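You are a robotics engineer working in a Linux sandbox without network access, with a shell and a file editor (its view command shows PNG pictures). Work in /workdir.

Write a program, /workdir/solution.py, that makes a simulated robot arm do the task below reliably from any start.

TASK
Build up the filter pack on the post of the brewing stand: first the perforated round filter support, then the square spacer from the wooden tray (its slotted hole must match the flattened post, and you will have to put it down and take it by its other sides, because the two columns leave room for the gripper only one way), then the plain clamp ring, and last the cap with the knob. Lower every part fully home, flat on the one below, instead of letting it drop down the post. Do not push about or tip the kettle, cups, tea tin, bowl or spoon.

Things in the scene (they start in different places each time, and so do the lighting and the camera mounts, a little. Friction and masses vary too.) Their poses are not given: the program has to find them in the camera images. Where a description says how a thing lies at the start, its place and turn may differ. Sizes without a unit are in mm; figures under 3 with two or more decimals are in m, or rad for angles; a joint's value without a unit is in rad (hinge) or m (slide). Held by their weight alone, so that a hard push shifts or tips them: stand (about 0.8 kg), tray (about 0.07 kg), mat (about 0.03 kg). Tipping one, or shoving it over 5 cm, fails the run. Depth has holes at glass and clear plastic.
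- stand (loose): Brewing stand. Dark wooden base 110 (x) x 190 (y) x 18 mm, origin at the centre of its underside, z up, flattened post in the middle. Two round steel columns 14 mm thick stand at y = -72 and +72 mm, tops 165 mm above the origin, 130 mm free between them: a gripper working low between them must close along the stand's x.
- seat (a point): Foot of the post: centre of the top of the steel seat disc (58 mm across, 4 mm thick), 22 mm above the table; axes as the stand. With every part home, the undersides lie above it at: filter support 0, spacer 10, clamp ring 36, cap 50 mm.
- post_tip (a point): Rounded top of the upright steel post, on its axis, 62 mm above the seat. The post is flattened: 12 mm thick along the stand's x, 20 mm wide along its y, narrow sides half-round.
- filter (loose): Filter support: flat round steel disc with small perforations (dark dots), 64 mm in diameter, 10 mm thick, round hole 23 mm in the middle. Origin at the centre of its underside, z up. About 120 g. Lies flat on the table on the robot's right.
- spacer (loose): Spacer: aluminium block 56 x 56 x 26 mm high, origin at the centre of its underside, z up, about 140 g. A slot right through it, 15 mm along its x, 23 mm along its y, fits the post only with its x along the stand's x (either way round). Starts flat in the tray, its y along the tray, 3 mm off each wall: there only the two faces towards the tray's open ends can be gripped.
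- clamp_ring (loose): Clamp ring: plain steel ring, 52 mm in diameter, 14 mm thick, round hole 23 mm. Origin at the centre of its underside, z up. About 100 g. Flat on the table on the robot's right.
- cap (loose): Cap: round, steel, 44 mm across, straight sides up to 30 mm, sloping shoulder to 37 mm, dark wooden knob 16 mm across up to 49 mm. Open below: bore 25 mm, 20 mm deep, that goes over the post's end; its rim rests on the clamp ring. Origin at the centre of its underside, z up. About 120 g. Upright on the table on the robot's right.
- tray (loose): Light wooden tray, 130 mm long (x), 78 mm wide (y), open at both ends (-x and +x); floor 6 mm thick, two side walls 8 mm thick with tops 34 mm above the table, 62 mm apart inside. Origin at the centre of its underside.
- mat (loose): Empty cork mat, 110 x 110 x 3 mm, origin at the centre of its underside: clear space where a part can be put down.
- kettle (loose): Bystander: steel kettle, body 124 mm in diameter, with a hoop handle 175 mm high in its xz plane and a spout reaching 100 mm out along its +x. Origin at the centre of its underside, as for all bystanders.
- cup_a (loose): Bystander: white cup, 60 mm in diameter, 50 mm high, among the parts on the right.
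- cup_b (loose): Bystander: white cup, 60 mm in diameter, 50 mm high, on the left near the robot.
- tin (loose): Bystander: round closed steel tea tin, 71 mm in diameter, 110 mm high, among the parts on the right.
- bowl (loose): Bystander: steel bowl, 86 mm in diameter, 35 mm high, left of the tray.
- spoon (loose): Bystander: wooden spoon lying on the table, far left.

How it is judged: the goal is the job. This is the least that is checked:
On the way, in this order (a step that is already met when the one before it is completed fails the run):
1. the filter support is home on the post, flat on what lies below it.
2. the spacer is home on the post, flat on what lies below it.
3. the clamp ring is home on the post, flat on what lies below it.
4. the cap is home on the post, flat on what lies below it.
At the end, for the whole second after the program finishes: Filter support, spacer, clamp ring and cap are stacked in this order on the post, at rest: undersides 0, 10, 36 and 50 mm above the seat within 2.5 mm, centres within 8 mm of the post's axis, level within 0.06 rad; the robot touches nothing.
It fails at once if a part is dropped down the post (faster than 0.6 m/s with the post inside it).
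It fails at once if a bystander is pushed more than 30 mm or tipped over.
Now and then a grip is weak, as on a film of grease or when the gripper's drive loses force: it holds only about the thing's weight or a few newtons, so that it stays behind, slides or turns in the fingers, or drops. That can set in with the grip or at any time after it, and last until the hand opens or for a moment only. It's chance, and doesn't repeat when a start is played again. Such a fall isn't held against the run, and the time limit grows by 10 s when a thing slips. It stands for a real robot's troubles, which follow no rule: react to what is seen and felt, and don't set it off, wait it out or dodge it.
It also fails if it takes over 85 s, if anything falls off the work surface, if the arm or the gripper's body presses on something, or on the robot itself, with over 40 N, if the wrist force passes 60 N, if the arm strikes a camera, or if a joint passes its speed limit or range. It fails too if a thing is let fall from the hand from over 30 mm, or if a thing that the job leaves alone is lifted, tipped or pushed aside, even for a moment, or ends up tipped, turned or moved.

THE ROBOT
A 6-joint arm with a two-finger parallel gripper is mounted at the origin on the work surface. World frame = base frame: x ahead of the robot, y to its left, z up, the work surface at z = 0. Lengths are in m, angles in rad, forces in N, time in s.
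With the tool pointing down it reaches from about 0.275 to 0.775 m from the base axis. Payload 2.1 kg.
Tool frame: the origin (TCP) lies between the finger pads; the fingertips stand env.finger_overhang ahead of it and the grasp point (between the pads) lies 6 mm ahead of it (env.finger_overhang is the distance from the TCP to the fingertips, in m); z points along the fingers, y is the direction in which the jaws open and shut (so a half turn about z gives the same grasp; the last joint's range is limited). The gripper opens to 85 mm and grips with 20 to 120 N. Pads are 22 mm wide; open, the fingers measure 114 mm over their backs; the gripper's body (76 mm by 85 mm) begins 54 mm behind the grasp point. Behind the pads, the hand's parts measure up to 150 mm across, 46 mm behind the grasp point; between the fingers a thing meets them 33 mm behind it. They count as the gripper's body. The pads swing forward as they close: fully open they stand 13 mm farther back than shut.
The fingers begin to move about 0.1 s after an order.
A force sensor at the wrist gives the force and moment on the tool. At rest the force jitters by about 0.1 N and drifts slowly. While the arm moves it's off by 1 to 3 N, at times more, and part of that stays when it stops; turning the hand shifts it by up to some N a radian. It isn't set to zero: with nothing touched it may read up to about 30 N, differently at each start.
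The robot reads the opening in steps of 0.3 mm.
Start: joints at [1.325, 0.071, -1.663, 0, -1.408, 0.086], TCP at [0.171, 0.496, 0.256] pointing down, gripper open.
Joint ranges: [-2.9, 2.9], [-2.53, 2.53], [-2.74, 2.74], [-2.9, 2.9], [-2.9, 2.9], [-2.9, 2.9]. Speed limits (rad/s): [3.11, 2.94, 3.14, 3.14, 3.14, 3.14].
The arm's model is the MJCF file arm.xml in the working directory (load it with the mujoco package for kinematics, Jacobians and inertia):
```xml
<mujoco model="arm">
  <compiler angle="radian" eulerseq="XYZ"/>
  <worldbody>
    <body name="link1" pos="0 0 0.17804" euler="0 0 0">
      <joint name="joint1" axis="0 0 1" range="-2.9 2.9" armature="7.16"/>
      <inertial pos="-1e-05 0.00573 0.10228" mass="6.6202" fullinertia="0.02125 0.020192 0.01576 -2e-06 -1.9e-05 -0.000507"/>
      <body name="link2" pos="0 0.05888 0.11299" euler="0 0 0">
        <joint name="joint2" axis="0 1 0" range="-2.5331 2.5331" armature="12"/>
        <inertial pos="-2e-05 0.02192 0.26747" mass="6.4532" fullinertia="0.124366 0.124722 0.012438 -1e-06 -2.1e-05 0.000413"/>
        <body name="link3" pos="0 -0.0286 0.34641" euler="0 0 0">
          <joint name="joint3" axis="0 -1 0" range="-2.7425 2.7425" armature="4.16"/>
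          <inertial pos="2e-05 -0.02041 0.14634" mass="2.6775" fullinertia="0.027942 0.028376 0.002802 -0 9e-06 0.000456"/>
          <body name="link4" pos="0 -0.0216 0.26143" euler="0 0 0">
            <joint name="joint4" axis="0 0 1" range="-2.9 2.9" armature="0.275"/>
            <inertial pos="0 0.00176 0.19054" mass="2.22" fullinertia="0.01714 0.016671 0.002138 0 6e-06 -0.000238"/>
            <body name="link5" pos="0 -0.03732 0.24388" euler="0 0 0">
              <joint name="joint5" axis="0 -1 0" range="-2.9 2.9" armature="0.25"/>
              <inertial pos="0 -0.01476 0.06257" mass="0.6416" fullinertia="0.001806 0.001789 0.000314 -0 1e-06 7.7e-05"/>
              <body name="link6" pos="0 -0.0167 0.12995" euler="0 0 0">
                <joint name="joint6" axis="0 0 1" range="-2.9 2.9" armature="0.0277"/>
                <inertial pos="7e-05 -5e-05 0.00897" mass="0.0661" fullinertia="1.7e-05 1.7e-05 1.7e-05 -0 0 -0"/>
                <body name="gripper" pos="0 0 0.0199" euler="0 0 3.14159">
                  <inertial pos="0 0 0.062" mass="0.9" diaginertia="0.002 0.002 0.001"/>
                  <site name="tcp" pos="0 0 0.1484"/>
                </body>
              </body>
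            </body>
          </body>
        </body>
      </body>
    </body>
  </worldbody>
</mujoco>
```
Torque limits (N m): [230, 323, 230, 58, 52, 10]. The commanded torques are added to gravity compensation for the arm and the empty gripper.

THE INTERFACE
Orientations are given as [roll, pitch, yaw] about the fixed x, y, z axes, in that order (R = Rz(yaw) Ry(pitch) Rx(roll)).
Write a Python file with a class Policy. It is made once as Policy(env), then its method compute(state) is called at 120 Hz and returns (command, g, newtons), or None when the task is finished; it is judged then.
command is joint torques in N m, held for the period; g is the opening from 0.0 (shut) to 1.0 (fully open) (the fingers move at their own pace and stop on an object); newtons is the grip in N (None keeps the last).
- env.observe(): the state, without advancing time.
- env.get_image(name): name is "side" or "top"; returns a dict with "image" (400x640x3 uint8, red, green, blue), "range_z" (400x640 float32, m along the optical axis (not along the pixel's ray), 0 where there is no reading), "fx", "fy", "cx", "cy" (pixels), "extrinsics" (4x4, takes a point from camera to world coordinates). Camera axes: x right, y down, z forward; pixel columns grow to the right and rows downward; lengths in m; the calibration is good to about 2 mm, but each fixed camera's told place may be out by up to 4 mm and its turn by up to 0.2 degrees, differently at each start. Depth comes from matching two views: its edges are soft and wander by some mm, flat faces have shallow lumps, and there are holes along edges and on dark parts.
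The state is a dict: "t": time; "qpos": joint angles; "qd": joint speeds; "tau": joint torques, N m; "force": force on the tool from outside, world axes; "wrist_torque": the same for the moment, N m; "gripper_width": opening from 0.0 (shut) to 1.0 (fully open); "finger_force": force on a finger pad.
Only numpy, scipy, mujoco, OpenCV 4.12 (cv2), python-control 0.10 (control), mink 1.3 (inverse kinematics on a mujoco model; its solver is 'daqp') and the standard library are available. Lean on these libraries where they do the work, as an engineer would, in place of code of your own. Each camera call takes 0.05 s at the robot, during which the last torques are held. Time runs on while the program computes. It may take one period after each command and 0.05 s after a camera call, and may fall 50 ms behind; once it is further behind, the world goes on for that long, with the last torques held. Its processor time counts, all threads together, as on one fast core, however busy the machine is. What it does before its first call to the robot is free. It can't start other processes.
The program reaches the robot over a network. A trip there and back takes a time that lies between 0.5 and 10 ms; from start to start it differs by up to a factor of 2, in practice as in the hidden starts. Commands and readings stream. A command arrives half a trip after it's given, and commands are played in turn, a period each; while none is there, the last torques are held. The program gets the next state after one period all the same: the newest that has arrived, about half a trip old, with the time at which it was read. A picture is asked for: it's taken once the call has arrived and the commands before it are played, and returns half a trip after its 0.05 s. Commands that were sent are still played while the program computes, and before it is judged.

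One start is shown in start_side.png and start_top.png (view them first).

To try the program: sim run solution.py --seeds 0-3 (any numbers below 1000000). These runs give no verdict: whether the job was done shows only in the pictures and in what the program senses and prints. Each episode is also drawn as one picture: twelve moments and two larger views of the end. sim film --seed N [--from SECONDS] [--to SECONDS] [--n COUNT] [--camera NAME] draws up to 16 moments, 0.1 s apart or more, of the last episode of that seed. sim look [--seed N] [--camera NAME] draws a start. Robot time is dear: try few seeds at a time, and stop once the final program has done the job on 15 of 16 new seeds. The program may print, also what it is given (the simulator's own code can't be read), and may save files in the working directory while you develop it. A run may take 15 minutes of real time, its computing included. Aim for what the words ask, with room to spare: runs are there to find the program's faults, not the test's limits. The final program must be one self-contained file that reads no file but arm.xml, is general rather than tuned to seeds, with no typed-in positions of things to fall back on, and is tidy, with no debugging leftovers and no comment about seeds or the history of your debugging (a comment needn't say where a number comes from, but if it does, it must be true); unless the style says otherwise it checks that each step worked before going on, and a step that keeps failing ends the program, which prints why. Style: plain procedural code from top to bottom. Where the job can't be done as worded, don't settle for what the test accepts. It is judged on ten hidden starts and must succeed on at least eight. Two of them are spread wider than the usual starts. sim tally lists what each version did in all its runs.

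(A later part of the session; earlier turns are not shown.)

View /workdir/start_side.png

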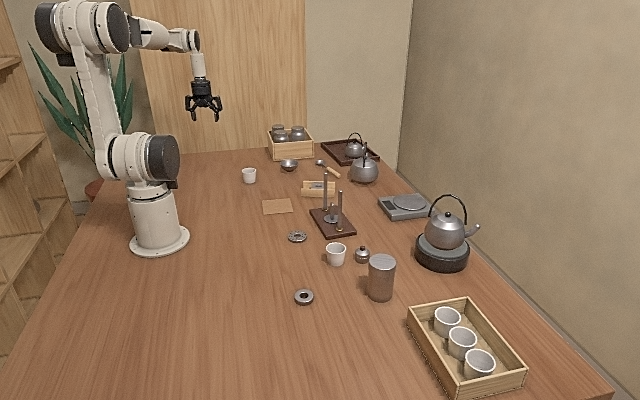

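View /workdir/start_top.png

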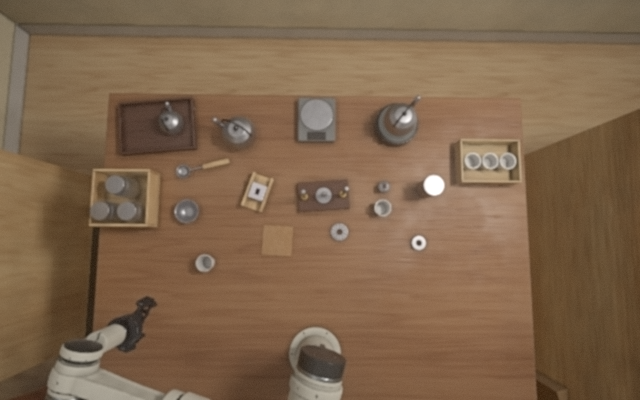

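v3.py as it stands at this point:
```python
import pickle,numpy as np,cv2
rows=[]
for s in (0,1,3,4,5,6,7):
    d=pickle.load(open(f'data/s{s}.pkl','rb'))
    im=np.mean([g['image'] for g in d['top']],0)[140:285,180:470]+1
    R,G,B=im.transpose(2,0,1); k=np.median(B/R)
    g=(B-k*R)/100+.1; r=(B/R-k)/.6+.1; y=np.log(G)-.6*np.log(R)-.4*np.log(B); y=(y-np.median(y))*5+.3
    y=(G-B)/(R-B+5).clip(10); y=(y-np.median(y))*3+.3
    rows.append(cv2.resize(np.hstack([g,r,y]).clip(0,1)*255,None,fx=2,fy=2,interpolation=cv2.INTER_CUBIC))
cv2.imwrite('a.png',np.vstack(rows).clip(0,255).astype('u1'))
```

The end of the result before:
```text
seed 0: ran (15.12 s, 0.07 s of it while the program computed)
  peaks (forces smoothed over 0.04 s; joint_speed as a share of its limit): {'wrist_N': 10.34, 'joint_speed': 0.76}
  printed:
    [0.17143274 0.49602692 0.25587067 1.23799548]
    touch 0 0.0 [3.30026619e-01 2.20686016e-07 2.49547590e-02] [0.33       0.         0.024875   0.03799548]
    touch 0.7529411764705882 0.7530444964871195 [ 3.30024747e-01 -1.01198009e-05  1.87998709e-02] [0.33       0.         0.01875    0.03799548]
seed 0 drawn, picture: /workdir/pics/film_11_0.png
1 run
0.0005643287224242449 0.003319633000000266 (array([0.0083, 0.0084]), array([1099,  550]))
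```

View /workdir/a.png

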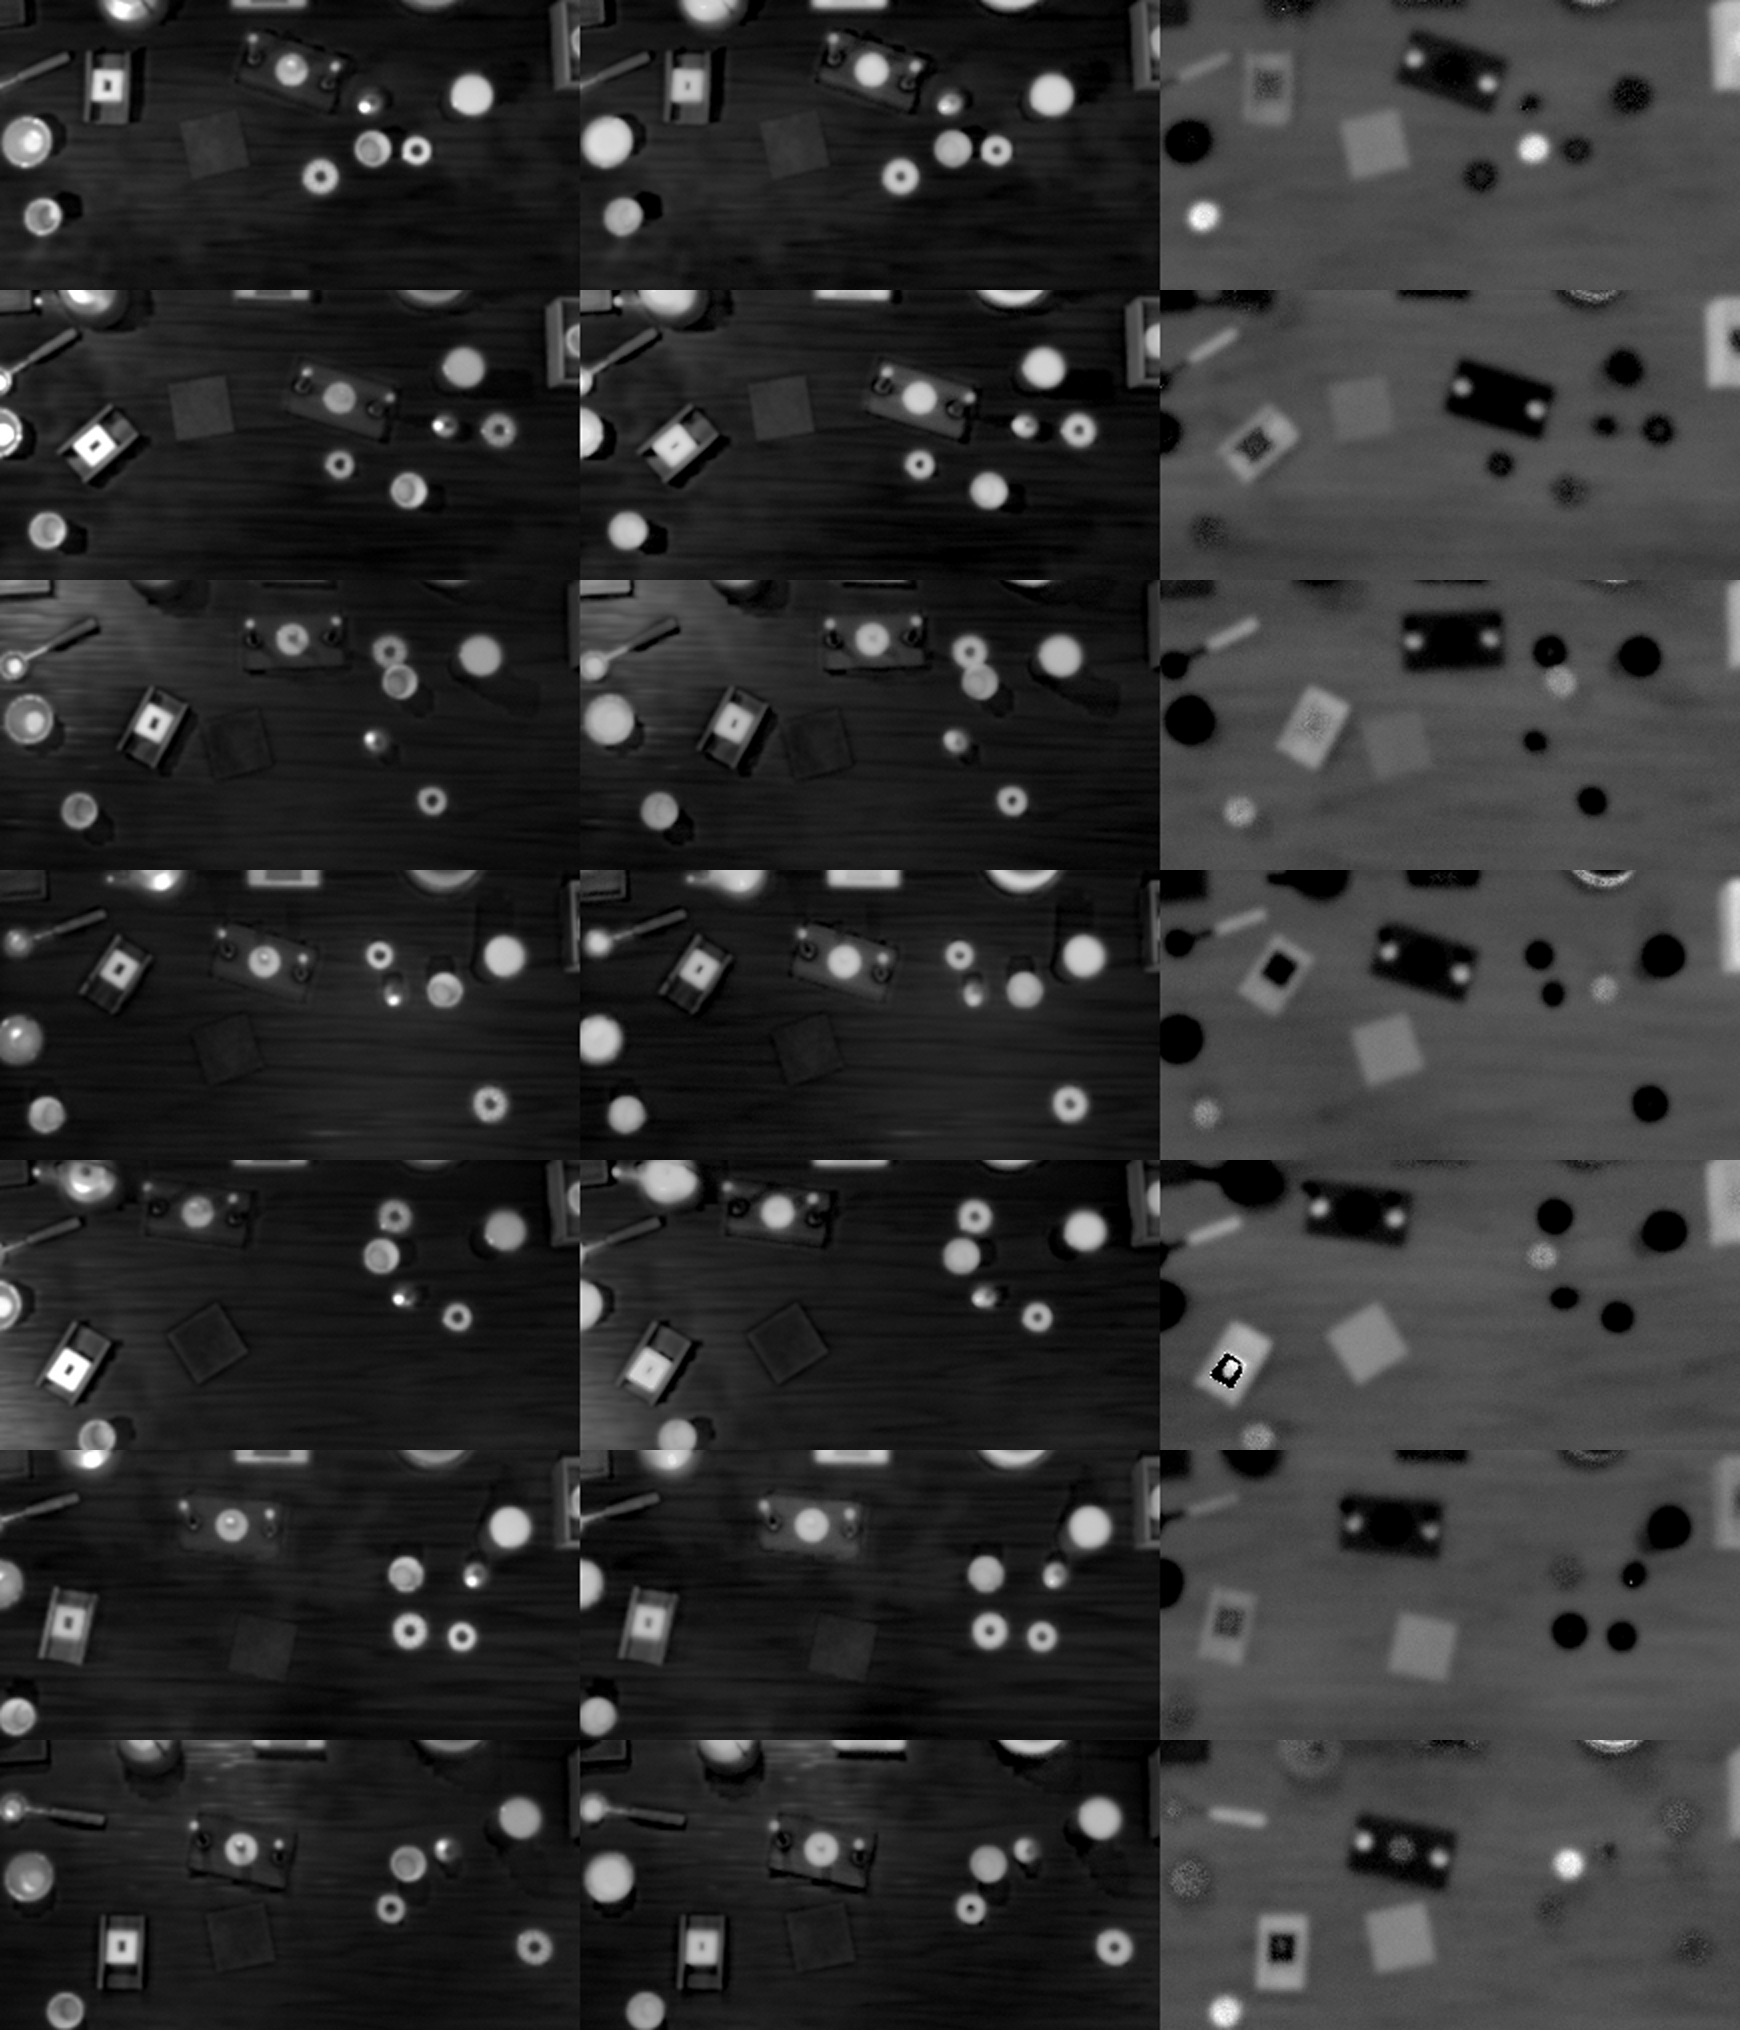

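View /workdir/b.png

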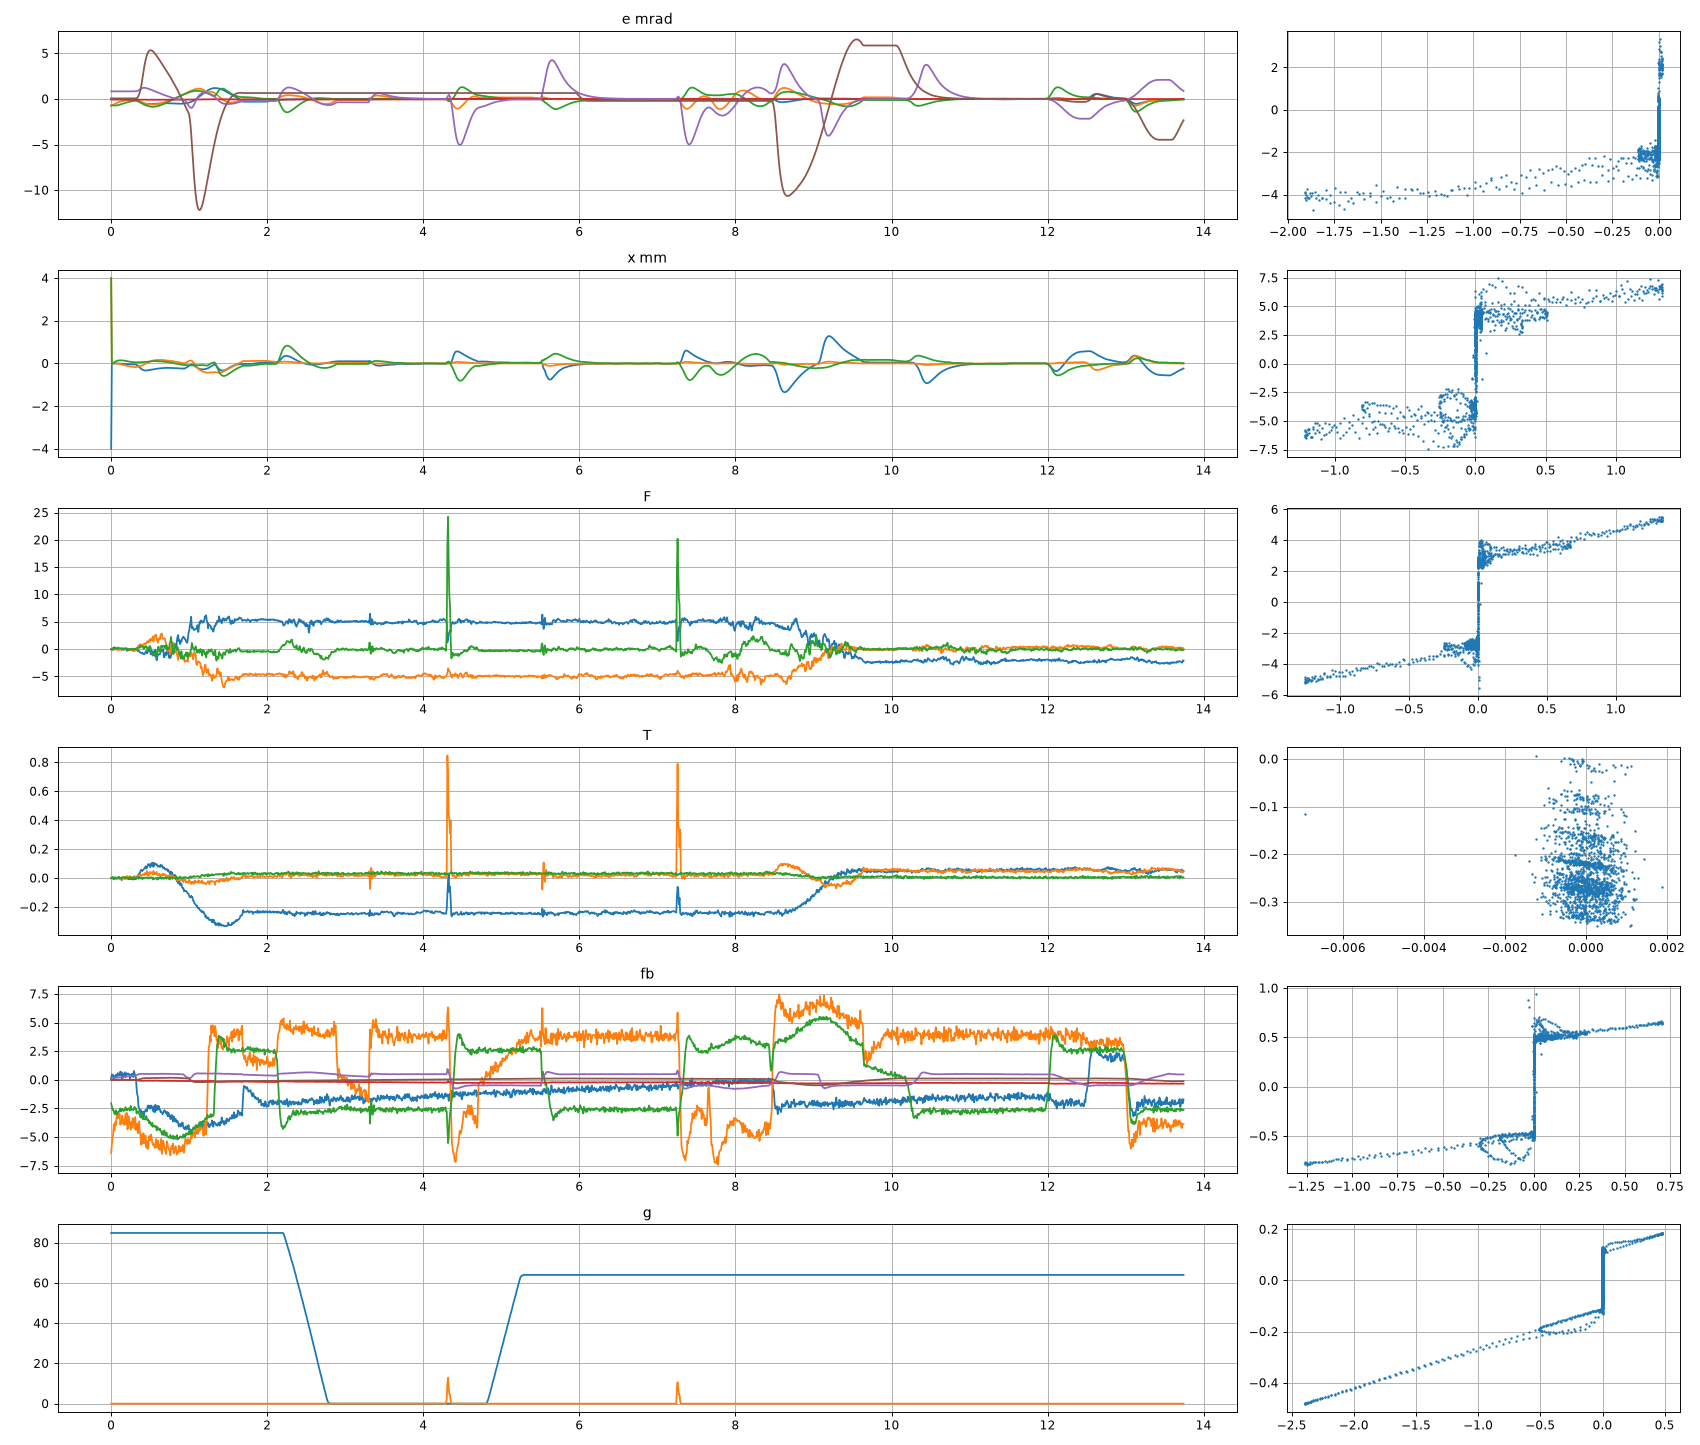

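```bash
cd /workdir; cat > p1.py <<'E'
"""Build the filter pack on the post of the brewing stand.

The top camera finds the things. The spacer is moved to the mat first and squared there from both sides, which
also shows how far the camera's told place is out. Then the parts are lowered down the post by feel, in order.
Lengths are in m. Procedures that move the robot are generators that yield one command a period.
"""
from types import SimpleNamespace

import cv2
import mink
import mujoco
import numpy as np
from scipy import ndimage, optimize
from scipy.spatial.transform import Rotation

cv2.setNumThreads(1)

# ---------------------------------------------------------------- the things

# side: height of the upright sides; home: underside above the seat; tips: fingertips above the underside.
FILTER = SimpleNamespace(name="filter support", width=0.064, side=0.010, home=0.000, tips=0.0015)
SPACER = SimpleNamespace(name="spacer", width=0.056, side=0.026, home=0.010, tips=0.004)
RING = SimpleNamespace(name="clamp ring", width=0.052, side=0.014, home=0.036, tips=0.0025)
CAP = SimpleNamespace(name="cap", width=0.044, side=0.030, home=0.050, tips=0.005)
HOLE_RADIUS = 0.0115
BASE_SIZE, BASE_TOP = (0.110, 0.190), 0.018
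SEAT_RADIUS, SEAT_TOP, POST_TOP = 0.029, 0.022, 0.084
COLUMN_Y, COLUMN_RADIUS, COLUMN_TOP = 0.072, 0.007, 0.165
TRAY_SIZE, TRAY_FLOOR = (0.130, 0.078), 0.006
MAT_SIZE, MAT_TOP = (0.110, 0.110), 0.003


class StepFailed(Exception):
    """A step did not work; the text says why."""


def along(angle):
    return np.array([np.cos(angle), np.sin(angle)])


def turned(points, angle):
    c, s = np.cos(angle), np.sin(angle)
    return np.asarray(points) @ np.array([[c, s], [-s, c]])


def half_turn(angle):
    """The same line direction, within a quarter turn of zero."""
    return (angle + np.pi / 2) % np.pi - np.pi / 2


def box_distance(points, size):
    """Signed distance of points from a rectangle about the origin."""
    over = np.abs(points) - np.asarray(size) / 2
    return np.linalg.norm(np.maximum(over, 0), axis=-1) + np.minimum(over.max(axis=-1), 0)


# ---------------------------------------------------------------- seeing

CELL = 0.003
GRID = np.stack(np.meshgrid(np.arange(0.15, 0.88, CELL), np.arange(-0.66, 0.66, CELL), indexing="ij"), axis=-1)


def make_view(frames, shift):
    """Average top pictures into images of height, greyness and hue. shift corrects the camera's place."""
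    cam = frames[0]
    depths = np.array([f["range_z"] for f in frames])
    readings = (depths > 0).sum(axis=0)
    depth = depths.sum(axis=0) / np.maximum(readings, 1)
    depth = depth[tuple(ndimage.distance_transform_edt(readings == 0, return_distances=False, return_indices=True))]
    rotation, eye = cam["extrinsics"][:3, :3], cam["extrinsics"][:3, 3] + [*shift, 0]
    v, u = np.indices(depth.shape)
    rays = np.stack([(u - cam["cx"]) / cam["fx"], (v - cam["cy"]) / cam["fy"], np.ones(u.shape)], -1) @ rotation.T
    points = eye + rays * depth[..., None]

    # Heights count from a plane fitted to the table, which takes out the depth's bias.
    sample = points[::3, ::3].reshape(-1, 3)
    sample = sample[np.abs(sample[:, 2]) < 0.03]
    plane = np.array([0, 0, np.median(sample[:, 2])])
    for band in (0.008, 0.005):
        flat = sample[np.abs(sample[:, 2] - sample[:, :2] @ plane[:2] - plane[2]) < band]
        plane = np.linalg.lstsq(np.c_[flat[:, :2], np.ones(len(flat))], flat[:, 2], rcond=None)[0]
    height = points[..., 2] - points[..., :2] @ plane[:2] - plane[2]
    points = eye + rays * ((height - eye[2]) / rays[..., 2])[..., None]

    red, green, blue = np.moveaxis(np.mean([f["image"] for f in frames], axis=0, dtype=np.float32) + 1, -1, 0)
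    table = np.abs(height) < 0.004
    wood = np.median((blue / red)[table])
    hue = (green - blue) / np.maximum(red - blue + 5, 10)
    return SimpleNamespace(
        cam=cam, rotation=rotation, eye=eye, height=height, light=green / 255,
        grey=(blue / red - wood) / (1 - wood),              # 0 on the table, about 1 on bare metal
        shine=(blue - wood * red) / 60,                     # like grey, but linear in light: blur leaves edges in place
        yellow=np.clip(hue - np.median(hue[table]), -0.15, 0.15),
        raised=points[(cv2.blur(height, (3, 3)) > 0.007) & (height > 0.006)])


def sample_at(view, image, xy, z, order=1):
    """Values of an image where the world points (xy, z) appear in it."""
    local = (xy - view.eye[:2]) @ view.rotation[:2] + (z - view.eye[2]) * view.rotation[2]
    u = local[..., 0] / local[..., 2] * view.cam["fx"] + view.cam["cx"]
    v = local[..., 1] / local[..., 2] * view.cam["fy"] + view.cam["cy"]
    return ndimage.map_coordinates(image, [v, u], order=order, mode="nearest", prefilter=False)


def best_match(plan, pattern, radius, angles=(0.0,), allowed=None):
    """Slide and turn pattern(points) over a plan of the table. Returns x, y, angle and the correlation."""
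    n = round(radius / CELL)
    offsets = np.moveaxis(np.mgrid[-n:n + 1, -n:n + 1], 0, -1) * CELL
    plan = plan.astype(np.float32)
    best, best_score = None, -np.inf
    for angle in angles:
        score = cv2.filter2D(plan, -1, pattern(turned(offsets, -angle)).astype(np.float32))
        if allowed is not None:
            score[~allowed] = -1
        cell = np.unravel_index(score.argmax(), score.shape)
        if score[cell] > best_score:
            best, best_score = np.r_[GRID[cell], angle], score[cell]
    return best, best_score


def contrast(inside, *outsides):
    """Weights that give the mean over one region less the mean of the means over the others."""
    return inside / inside.sum() - sum(o / o.sum() for o in outsides) / len(outsides)


def box_pattern(size, rim):
    def pattern(points):
        distance = box_distance(points, size)
        return contrast(distance < 0, (distance > 0.002) & (distance < rim))
    return pattern


def circle_outline(radius, centre=(0, 0)):
    normals = along(np.linspace(0, 2 * np.pi, 40, endpoint=False)).T
    return centre + radius * normals, normals


def box_outline(size):
    normals = np.repeat([[1, 0], [0, 1], [-1, 0], [0, -1]], 10, axis=0)
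    sideways = np.tile(np.linspace(-0.75, 0.75, 10), 4)[:, None] * normals[:, ::-1]
    return (normals + sideways) * np.asarray(size) / 2, normals


def fit_outlines(view, pose, outlines):
    """Refine x, y, angle so that each image falls most steeply across its (image, z, outline)."""
    scale = np.array([0.002, 0.002, 0.04])

    def cost(step):
        x, y, angle = pose + step * scale
        total = 0
        for image, z, (points, normals) in outlines:
            pairs = turned([points - 0.002 * normals, points + 0.002 * normals], angle) + [x, y]
            inner, outer = sample_at(view, image, pairs, z, order=3)
            total -= np.mean(np.arcsinh((inner - outer) / 0.05))
        return total + 1e-4 * step[2] ** 2

    simplex = np.vstack([np.zeros(3), np.eye(3)])
    fit = optimize.minimize(cost, np.zeros(3), method="Nelder-Mead",
                            options=dict(initial_simplex=simplex, xatol=0.03, fatol=1e-3, maxfev=120))
    return pose + fit.x * scale


def find_stand(view):
    """x, y of the post and the direction of the stand's x, pointing away from the robot."""
    plan = np.exp(-((sample_at(view, view.height, GRID, BASE_TOP) - BASE_TOP) / 0.008) ** 2)
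    pose, score = best_match(plan, box_pattern(BASE_SIZE, 0.015), 0.125, np.arange(0, np.pi, 0.13))
    if score < 0.35:
        raise StepFailed("the stand is not to be seen")
    pose = fit_outlines(view, pose, [(-4 * view.yellow, BASE_TOP, box_outline(BASE_SIZE)),
                                     (30 * view.height, BASE_TOP, box_outline(BASE_SIZE)),
                                     (view.grey, SEAT_TOP, circle_outline(SEAT_RADIUS))])
    centre = fit_outlines(view, pose, [(view.shine, SEAT_TOP, circle_outline(SEAT_RADIUS))])[:2]
    bearing = np.arctan2(centre[1], centre[0])
    return np.r_[centre, bearing + half_turn(pose[2] - bearing)]


def find_tray(view):
    def walls(points):
        distance = box_distance(np.abs(points) - [0, 0.035], (TRAY_SIZE[0], 0.008))
        around = box_distance(points, TRAY_SIZE)
        mouths = box_distance(np.abs(points) - [0.058, 0], (0.014, 0.044))
        return contrast(distance < 0, (around > 0.005) & (around < 0.015), mouths < 0)

    plan = np.exp(-((sample_at(view, view.height, GRID, 0.03) - 0.028) / 0.012) ** 2)
    pose, score = best_match(plan, walls, 0.09, np.arange(0, np.pi, 0.13))
    if score < 0.35:
        raise StepFailed("the tray is not to be seen")
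    return pose


def find_mat(view):
    flat = cv2.blur(sample_at(view, view.height, GRID, MAT_TOP), (5, 5))
    flat = ndimage.minimum_filter(np.abs(flat) < 0.010, 3)
    plan = np.clip(sample_at(view, view.yellow, GRID, MAT_TOP), -0.02, 0.08) * flat
    pose, score = best_match(plan, box_pattern(MAT_SIZE, 0.015), 0.095, np.arange(0, np.pi / 2, 0.13),
                             ndimage.minimum_filter(flat, 23))
    if score < 0.008:
        raise StepFailed("the mat is not to be seen")
    return pose


def support_height(scene, xy):
    """Height of the surface that a part at xy lies on."""
    for pose, size, top in ((scene.stand, BASE_SIZE, BASE_TOP), (scene.tray, TRAY_SIZE, TRAY_FLOOR),
                            (scene.mat, MAT_SIZE, MAT_TOP)):
        if box_distance(turned(xy - pose[:2], -pose[2]), size) < 0:
            return top
    return 0.0


def find_part(scene, part):
    """x, y and direction of the x axis of a part that lies flat somewhere off the post, or None."""
    view, radius = scene.view, part.width / 2
    height = cv2.blur(sample_at(view, view.height, GRID, part.side), (3, 3))
    grey = np.clip(sample_at(view, view.grey, GRID, part.side), 0, 0.8) / 0.8
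    highest = ndimage.maximum_filter(height, round(0.55 * part.width / CELL))
    allowed = (np.linalg.norm(GRID - scene.stand[:2], axis=-1) > 0.035) & (np.linalg.norm(GRID, axis=-1) < 0.82)

    def annulus(points):
        r = np.linalg.norm(points, axis=-1)
        around = (r > radius + 0.001) & (r < radius + 0.007)
        return contrast((r > radius - 0.009) & (r < radius - 0.001), around, around, r < 0.008)

    def knob(points):
        r = np.linalg.norm(points, axis=-1)
        return contrast(r < radius - 0.006, (r > radius + 0.003) & (r < radius + 0.009))

    if part is SPACER:
        plan = grey * np.exp(-((height - 0.030) / 0.012) ** 4)
        pose, score = best_match(plan, box_pattern((part.width,) * 2, 0.012), 0.054, np.arange(0, np.pi / 2, 0.17),
                                 allowed & (highest < 0.040))
        outline = box_outline((part.width,) * 2)
    elif part is CAP:
        pose, score = best_match(np.clip(height / 0.040, 0, 1), knob, 0.033,
                                 allowed=allowed & (highest > 0.038) & (highest < 0.058))
        outline = circle_outline(radius)
    else:
        pose, score = best_match(grey, annulus, 0.042, allowed=allowed & (highest > 0.006) & (highest < 0.026))
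        outline = circle_outline(radius)
    scene.score = score
    if score < 0.3:
        return None

    top = support_height(scene, pose[:2]) + part.side
    outlines = [(view.grey if part is CAP else view.shine, top, outline)]
    if part is FILTER or part is RING:
        outlines.append((-view.shine, top, circle_outline(HOLE_RADIUS)))
    pose = fit_outlines(view, pose, outlines)
    if part is SPACER:
        # The slot shows dark farther out along the spacer's y than along its x.
        cross = pose[:2] + turned(0.010 * np.array([[[1, 0], [-1, 0]], [[0, 1], [0, -1]]]), pose[2])
        on_x, on_y = sample_at(view, view.light, cross, top).mean(axis=1)
        scene.slot = on_x / on_y
        if on_x < on_y:
            pose[2] += np.pi / 2
    return pose
E
cat > tp.py <<'E'
import pickle,time,sys,p1
from p1 import *
np.set_printoptions(precision=4,suppress=True,linewidth=200)
bm=p1.best_match; sc=[]
def b2(plan,pat,r,angles=(0.,),allowed=None):
    p,s=bm(plan,pat,r,angles,allowed); al=np.linalg.norm(GRID-p[:2],axis=-1)>r
    if allowed is not None: al&=allowed
    sc.append('%.3f/%.3f'%(s,bm(plan,pat,r,angles,al)[1])); return p,s
rows=[]
for s in range(10):
    d=pickle.load(open(f'data/s{s}.pkl','rb'))
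    for f in (bm,b2):
        p1.best_match=f; sc.clear(); t=time.process_time()
        v=make_view(d['top'],(0,0)); t1=time.process_time()-t; S=SimpleNamespace(view=v,stand=find_stand(v),tray=find_tray(v),mat=find_mat(v))
        ps=[find_part(S,p) for p in (FILTER,SPACER,RING,CAP)]
        if f is bm: T=time.process_time()-t
    print(s,'%.2f %.2f'%(t1,T),*sc,'slot %.2f'%S.slot,S.stand,'dyaw %.3f'%half_turn(ps[1][2]+np.pi/2-S.tray[2]))
    row=[]
    for pose,z,R,ol in ((S.stand,.02,.12,[box_outline(BASE_SIZE)]),(S.stand,.022,.045,[circle_outline(.029)]),(S.stand,.165,.09,[circle_outline(.007,(0,y)) for y in(-.072,.072)]),(S.tray,.03,.1,[box_outline(TRAY_SIZE)]),(S.mat,.003,.1,[box_outline(MAT_SIZE)]),(ps[0],.01,.045,[circle_outline(.032),circle_outline(.0115)]),(ps[1],.032,.045,[box_outline((.056,.056)),box_outline((.015,.023))]),(ps[2],.014,.045,[circle_outline(.026),circle_outline(.0115)]),(ps[3],.03,.045,[circle_outline(.022)])):
        g=np.moveaxis(np.mgrid[-95:95,-95:95],0,-1)*R/95+pose[:2]
        im=np.stack([sample_at(v,d['top'][0]['image'][...,c].astype('f4'),g,z) for c in(2,1,0)],-1).astype('u1').copy()
        for o in ol:
            for p in turned(o[0],pose[2])*95/R+95: im[round(p[0]),round(p[1])]=(0,255,0)
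        row.append(im)
    rows.append(np.hstack(row))
cv2.imwrite('a.png',np.vstack(rows))
E
OPENBLAS_NUM_THREADS=1 python tp.py
```

View /workdir/a.png

```text
0 0.07 0.92 0.664/0.267 0.719/0.521 0.043/0.009 0.446/0.298 0.653/0.494 0.496/0.348 0.769/0.316 slot 0.76 [ 0.6601 -0.0393 -0.3155] dyaw -0.047
1 0.08 0.96 0.662/0.247 0.846/0.502 0.022/0.011 0.393/0.250 0.636/0.495 0.441/0.377 0.768/0.242 slot 1.45 [ 0.5954 -0.1277 -0.3043] dyaw -0.025
2 0.06 0.96 0.696/0.231 0.786/0.484 0.058/0.011 0.446/0.236 0.634/0.526 0.480/0.334 0.786/0.405 slot 0.84 [ 0.5489 -0.0186  0.3117] dyaw 0.061
3 0.06 1.03 0.660/0.235 0.776/0.477 0.020/0.014 0.340/0.238 0.654/0.523 0.458/0.311 0.778/0.257 slot 1.43 [ 0.6622 -0.0098  0.0716] dyaw -0.047
4 0.06 1.10 0.688/0.227 0.833/0.449 0.045/0.009 0.404/0.179 0.663/0.507 0.387/0.368 0.776/0.406 slot 1.36 [ 0.6244  0.0319 -0.3004] dyaw -0.008
5 0.08 1.14 0.691/0.226 0.823/0.459 0.055/0.012 0.398/0.261 0.629/0.515 0.470/0.369 0.811/0.347 slot 1.38 [ 0.6862  0.1364 -0.1109] dyaw -0.004
6 0.05 1.14 0.648/0.251 0.826/0.451 0.045/0.010 0.432/0.226 0.604/0.498 0.441/0.355 0.789/0.476 slot 0.83 [ 0.6534  0.0711 -0.037 ] dyaw 0.012
7 0.08 1.14 0.697/0.258 0.758/0.495 0.055/0.009 0.448/0.255 0.703/0.541 0.476/0.375 0.726/0.288 slot 0.81 [ 0.5821  0.0796 -0.181 ] dyaw 0.019
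8 0.06 0.94 0.658/0.293 0.759/0.446 0.057/0.009 0.459/0.248 0.596/0.503 0.464/0.300 0.749/0.339 slot 0.72 [0.6681 0.0329 0.2041] dyaw 0.002
9 0.07 1.06 0.658/0.255 0.777/0.436 0.044/0.009 0.439/0.237 0.646/0.485 0.461/0.352 0.801/0.301 slot 0.61 [ 0.6708 -0.0067  0.1615] dyaw 0.021
```

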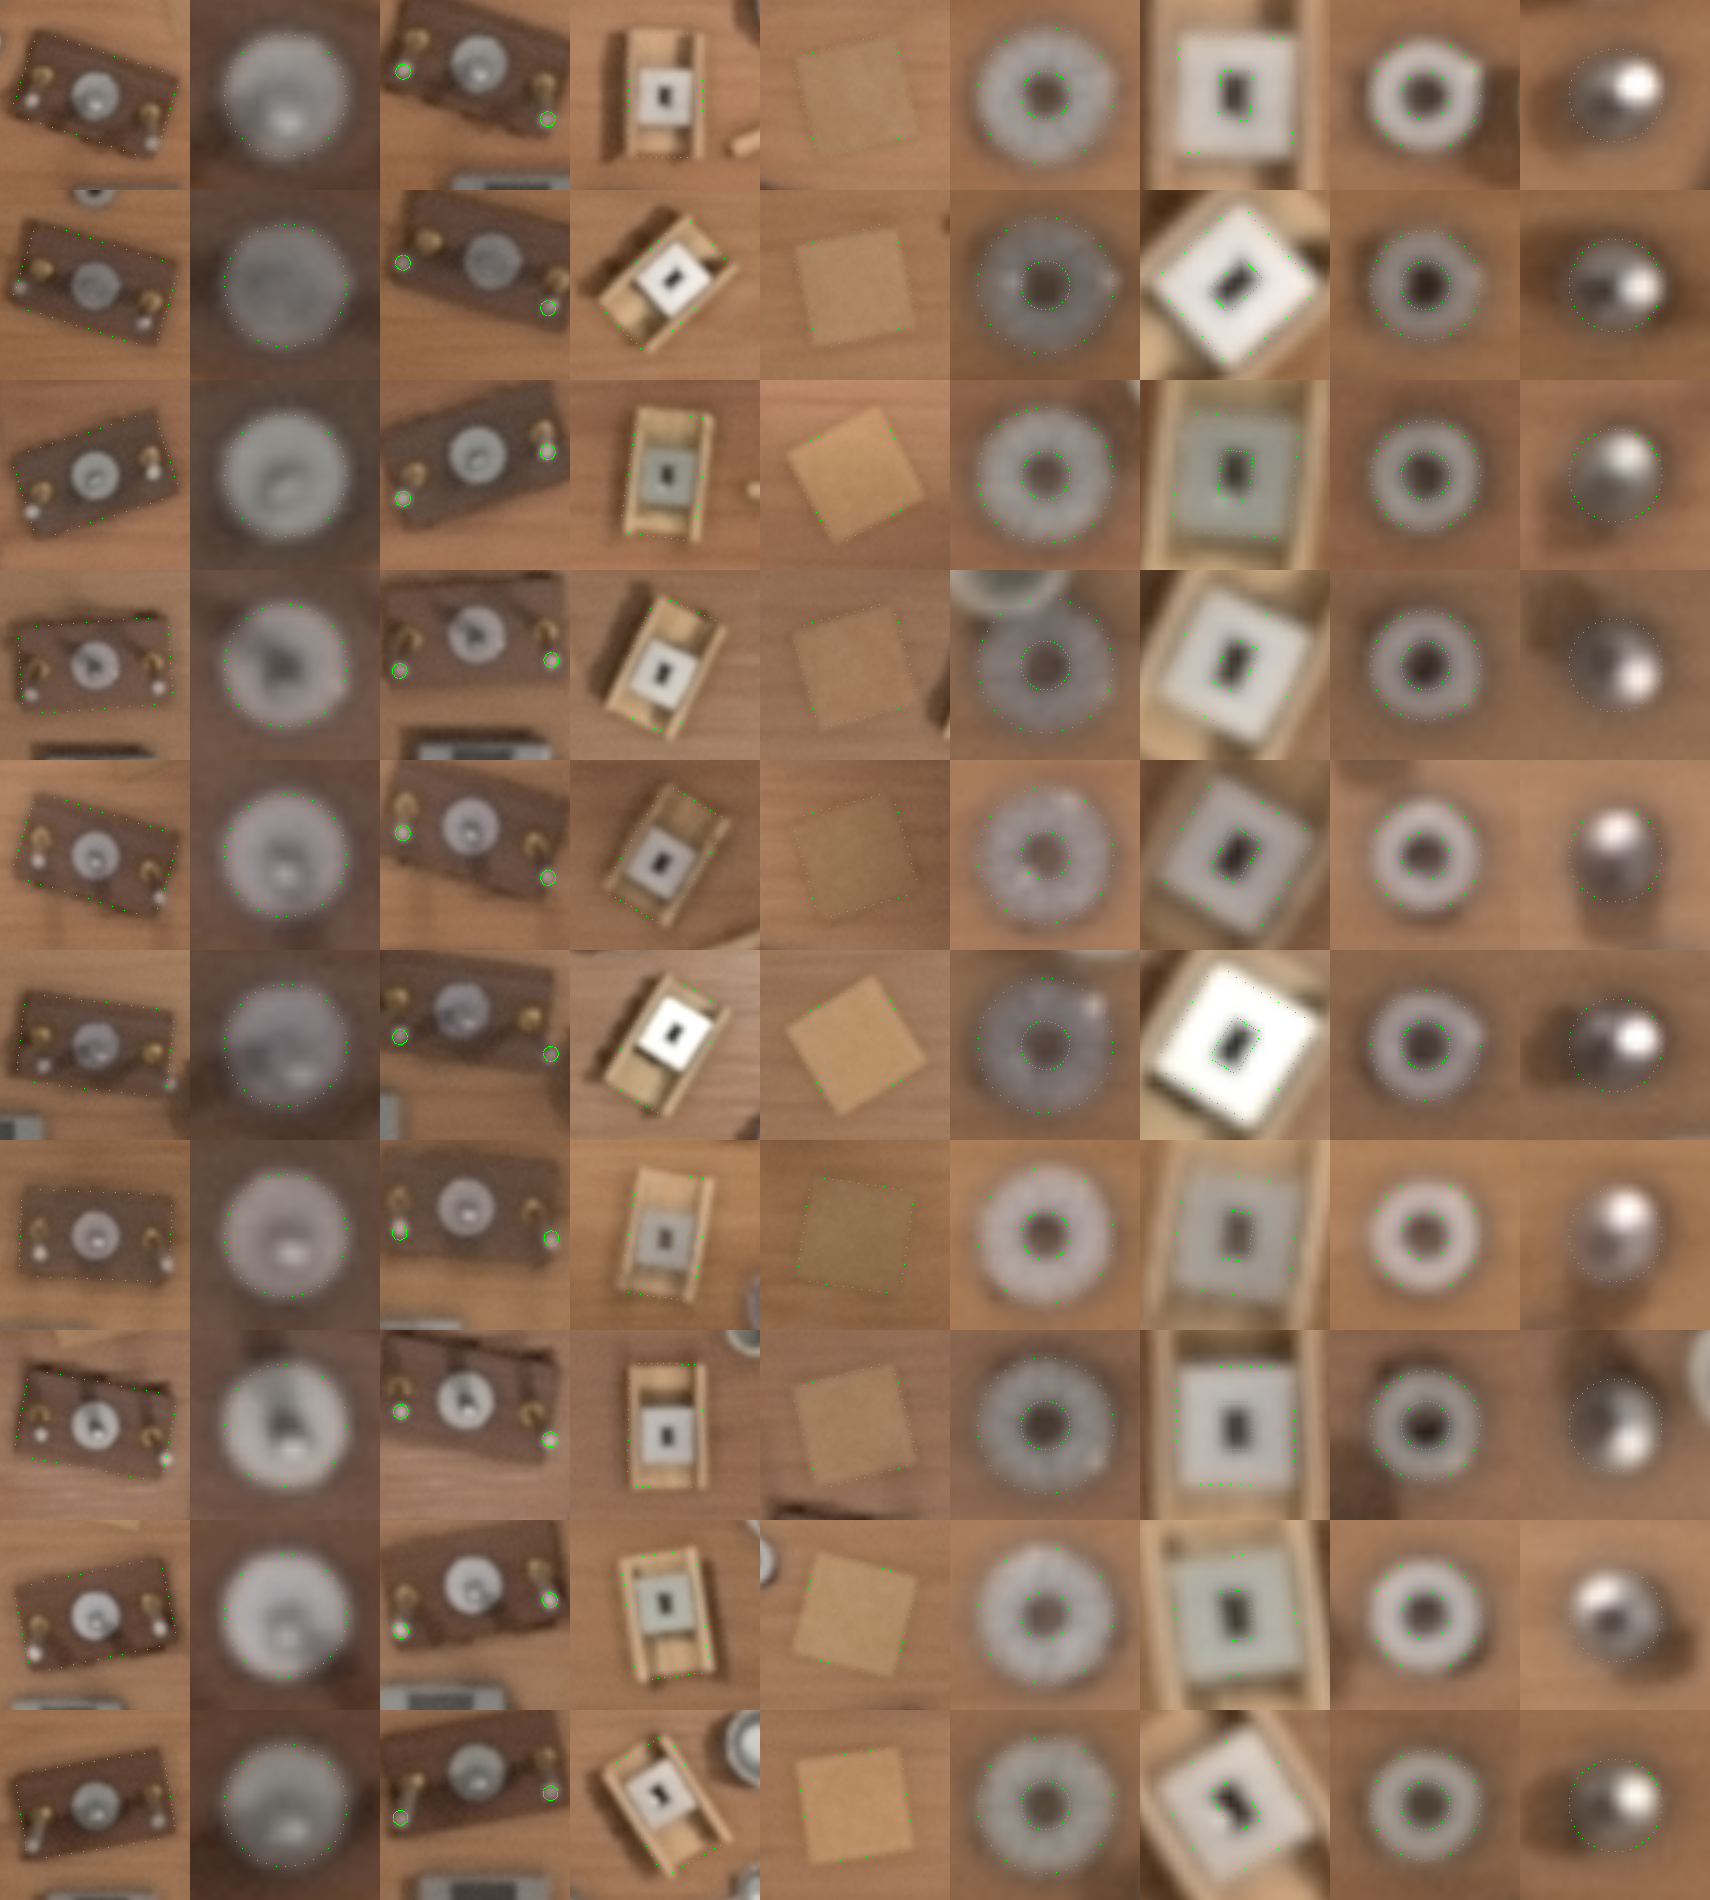

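```bash
cd /workdir; python - <<'E'
s=open('p1.py').read()
def rep(a,b):
    global s
    assert s.count(a)==1,a
    s=s.replace(a,b)
rep('''    """Slide and turn pattern(points) over a plan of the table. Returns x, y, angle and the correlation."""''',
'''    """Slide and turn the contrasts pattern(points) over a plan of the table, scoring each pose by the weakest."""''')
rep('''        score = cv2.filter2D(plan, -1, pattern(turned(offsets, -angle)).astype(np.float32))
''','''        score = np.min([cv2.filter2D(plan, -1, weights) for weights in pattern(turned(offsets, -angle))], axis=0)
''')
a=s.index('def contrast');b=s.index('def circle_outline')
s=s[:a]+'''def contrast(inside, outside):
    """Weights that give the mean over one region less the mean over another."""
    return (inside / inside.sum() - outside / outside.sum()).astype(np.float32)


def square_pattern(width):
    def pattern(points):
        distance = box_distance(points, (width, width))
        around = (distance > 0.002) & (distance < 0.013)
        return [contrast(distance < 0, around & (sign * points[..., axis] > width / 2))
                for axis in (0, 1) for sign in (-1, 1)]
    return pattern


'''+s[b:]
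rep('''robot."""
    plan = np.exp''','''robot."""
    def base(points):
        distance = box_distance(points, BASE_SIZE)
        return [contrast(distance < 0, (distance > 0.002) & (distance < 0.015))]

    plan = np.exp''')
rep('box_pattern(BASE_SIZE, 0.015)','base')
rep('box_pattern(MAT_SIZE, 0.015), 0.095, np.arange(0, np.pi / 2, 0.13)','square_pattern(MAT_SIZE[0]), 0.093, np.arange(0, np.pi / 2, 0.2)')
rep('box_pattern((part.width,) * 2, 0.012), 0.054, np.arange(0, np.pi / 2, 0.17)','square_pattern(part.width), 0.054, np.arange(0, np.pi / 2, 0.2)')
rep('''        return contrast(distance < 0, (around > 0.005) & (around < 0.015), mouths < 0)''','''        return [contrast(distance < 0, (around > 0.005) & (around < 0.015)), contrast(distance < 0, mouths < 0)]''')
rep('''        around = (r > radius + 0.001) & (r < radius + 0.007)
        return contrast((r > radius - 0.009) & (r < radius - 0.001), around, around, r < 0.008)''','''        rim = (r > radius - 0.006) & (r < radius - 0.001)
        return [contrast(rim, (r > radius + 0.002) & (r < radius + 0.007)), contrast(rim, r < 0.006)]''')
rep('return contrast(r < radius - 0.006, (r > radius + 0.003) & (r < radius + 0.009))','return [contrast(r < radius - 0.006, (r > radius + 0.003) & (r < radius + 0.009))]')
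rep('''        pose, score = best_match(grey, annulus''','''        shine = sample_at(view, view.shine, GRID, part.side)
        plan = np.clip(shine / np.maximum(cv2.blur(ndimage.maximum_filter(shine, 9), (9, 9)), 0.3), 0, 1)
        pose, score = best_match(plan, annulus''')
open('p1.py','w').write(s)
E
OPENBLAS_NUM_THREADS=1 python tp.py
```

```text
0 0.08 1.55 0.664/0.267 0.715/0.513 0.039/0.005 0.452/0.197 0.588/0.280 0.581/0.351 0.769/0.316 slot 1.31 [ 0.6601 -0.0393 -0.3155] dyaw -0.051
1 0.07 1.66 0.662/0.247 0.836/0.487 0.020/0.008 0.411/0.216 0.563/0.320 0.514/0.340 0.768/0.242 slot 1.45 [ 0.5954 -0.1277 -0.3043] dyaw -0.029
2 0.07 1.66 0.696/0.231 0.783/0.480 0.052/0.009 0.404/0.217 0.593/0.261 0.539/0.356 0.786/0.405 slot 0.84 [ 0.5489 -0.0186  0.3117] dyaw 0.069
3 0.07 1.64 0.660/0.235 0.767/0.442 0.018/0.012 0.331/0.171 0.605/0.292 0.531/0.281 0.778/0.257 slot 0.70 [ 0.6622 -0.0098  0.0716] dyaw -0.037
4 0.06 1.45 0.688/0.227 0.831/0.419 0.042/0.005 0.359/0.150 0.608/0.335 0.465/0.338 0.776/0.406 slot 1.36 [ 0.6244  0.0319 -0.3004] dyaw -0.014
5 0.07 1.64 0.691/0.226 0.819/0.422 0.050/0.010 0.321/0.233 0.573/0.332 0.528/0.331 0.811/0.347 slot 1.38 [ 0.6862  0.1364 -0.1109] dyaw -0.011
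6 0.06 1.61 0.648/0.251 0.822/0.432 0.042/0.007 0.460/0.225 0.571/0.312 0.533/0.340 0.789/0.476 slot 1.20 [ 0.6534  0.0711 -0.037 ] dyaw -0.002
7 0.06 1.41 0.697/0.258 0.750/0.419 0.051/0.008 0.445/0.232 0.620/0.313 0.541/0.349 0.726/0.288 slot 1.24 [ 0.5821  0.0796 -0.181 ] dyaw 0.015
8 0.06 1.38 0.658/0.293 0.750/0.420 0.054/0.007 0.443/0.230 0.533/0.330 0.536/0.325 0.749/0.339 slot 0.72 [0.6681 0.0329 0.2041] dyaw 0.012
9 0.06 1.46 0.658/0.255 0.772/0.424 0.042/0.007 0.455/0.168 0.594/0.305 0.549/0.334 0.801/0.301 slot 0.61 [ 0.6708 -0.0067  0.1615] dyaw 0.014
```

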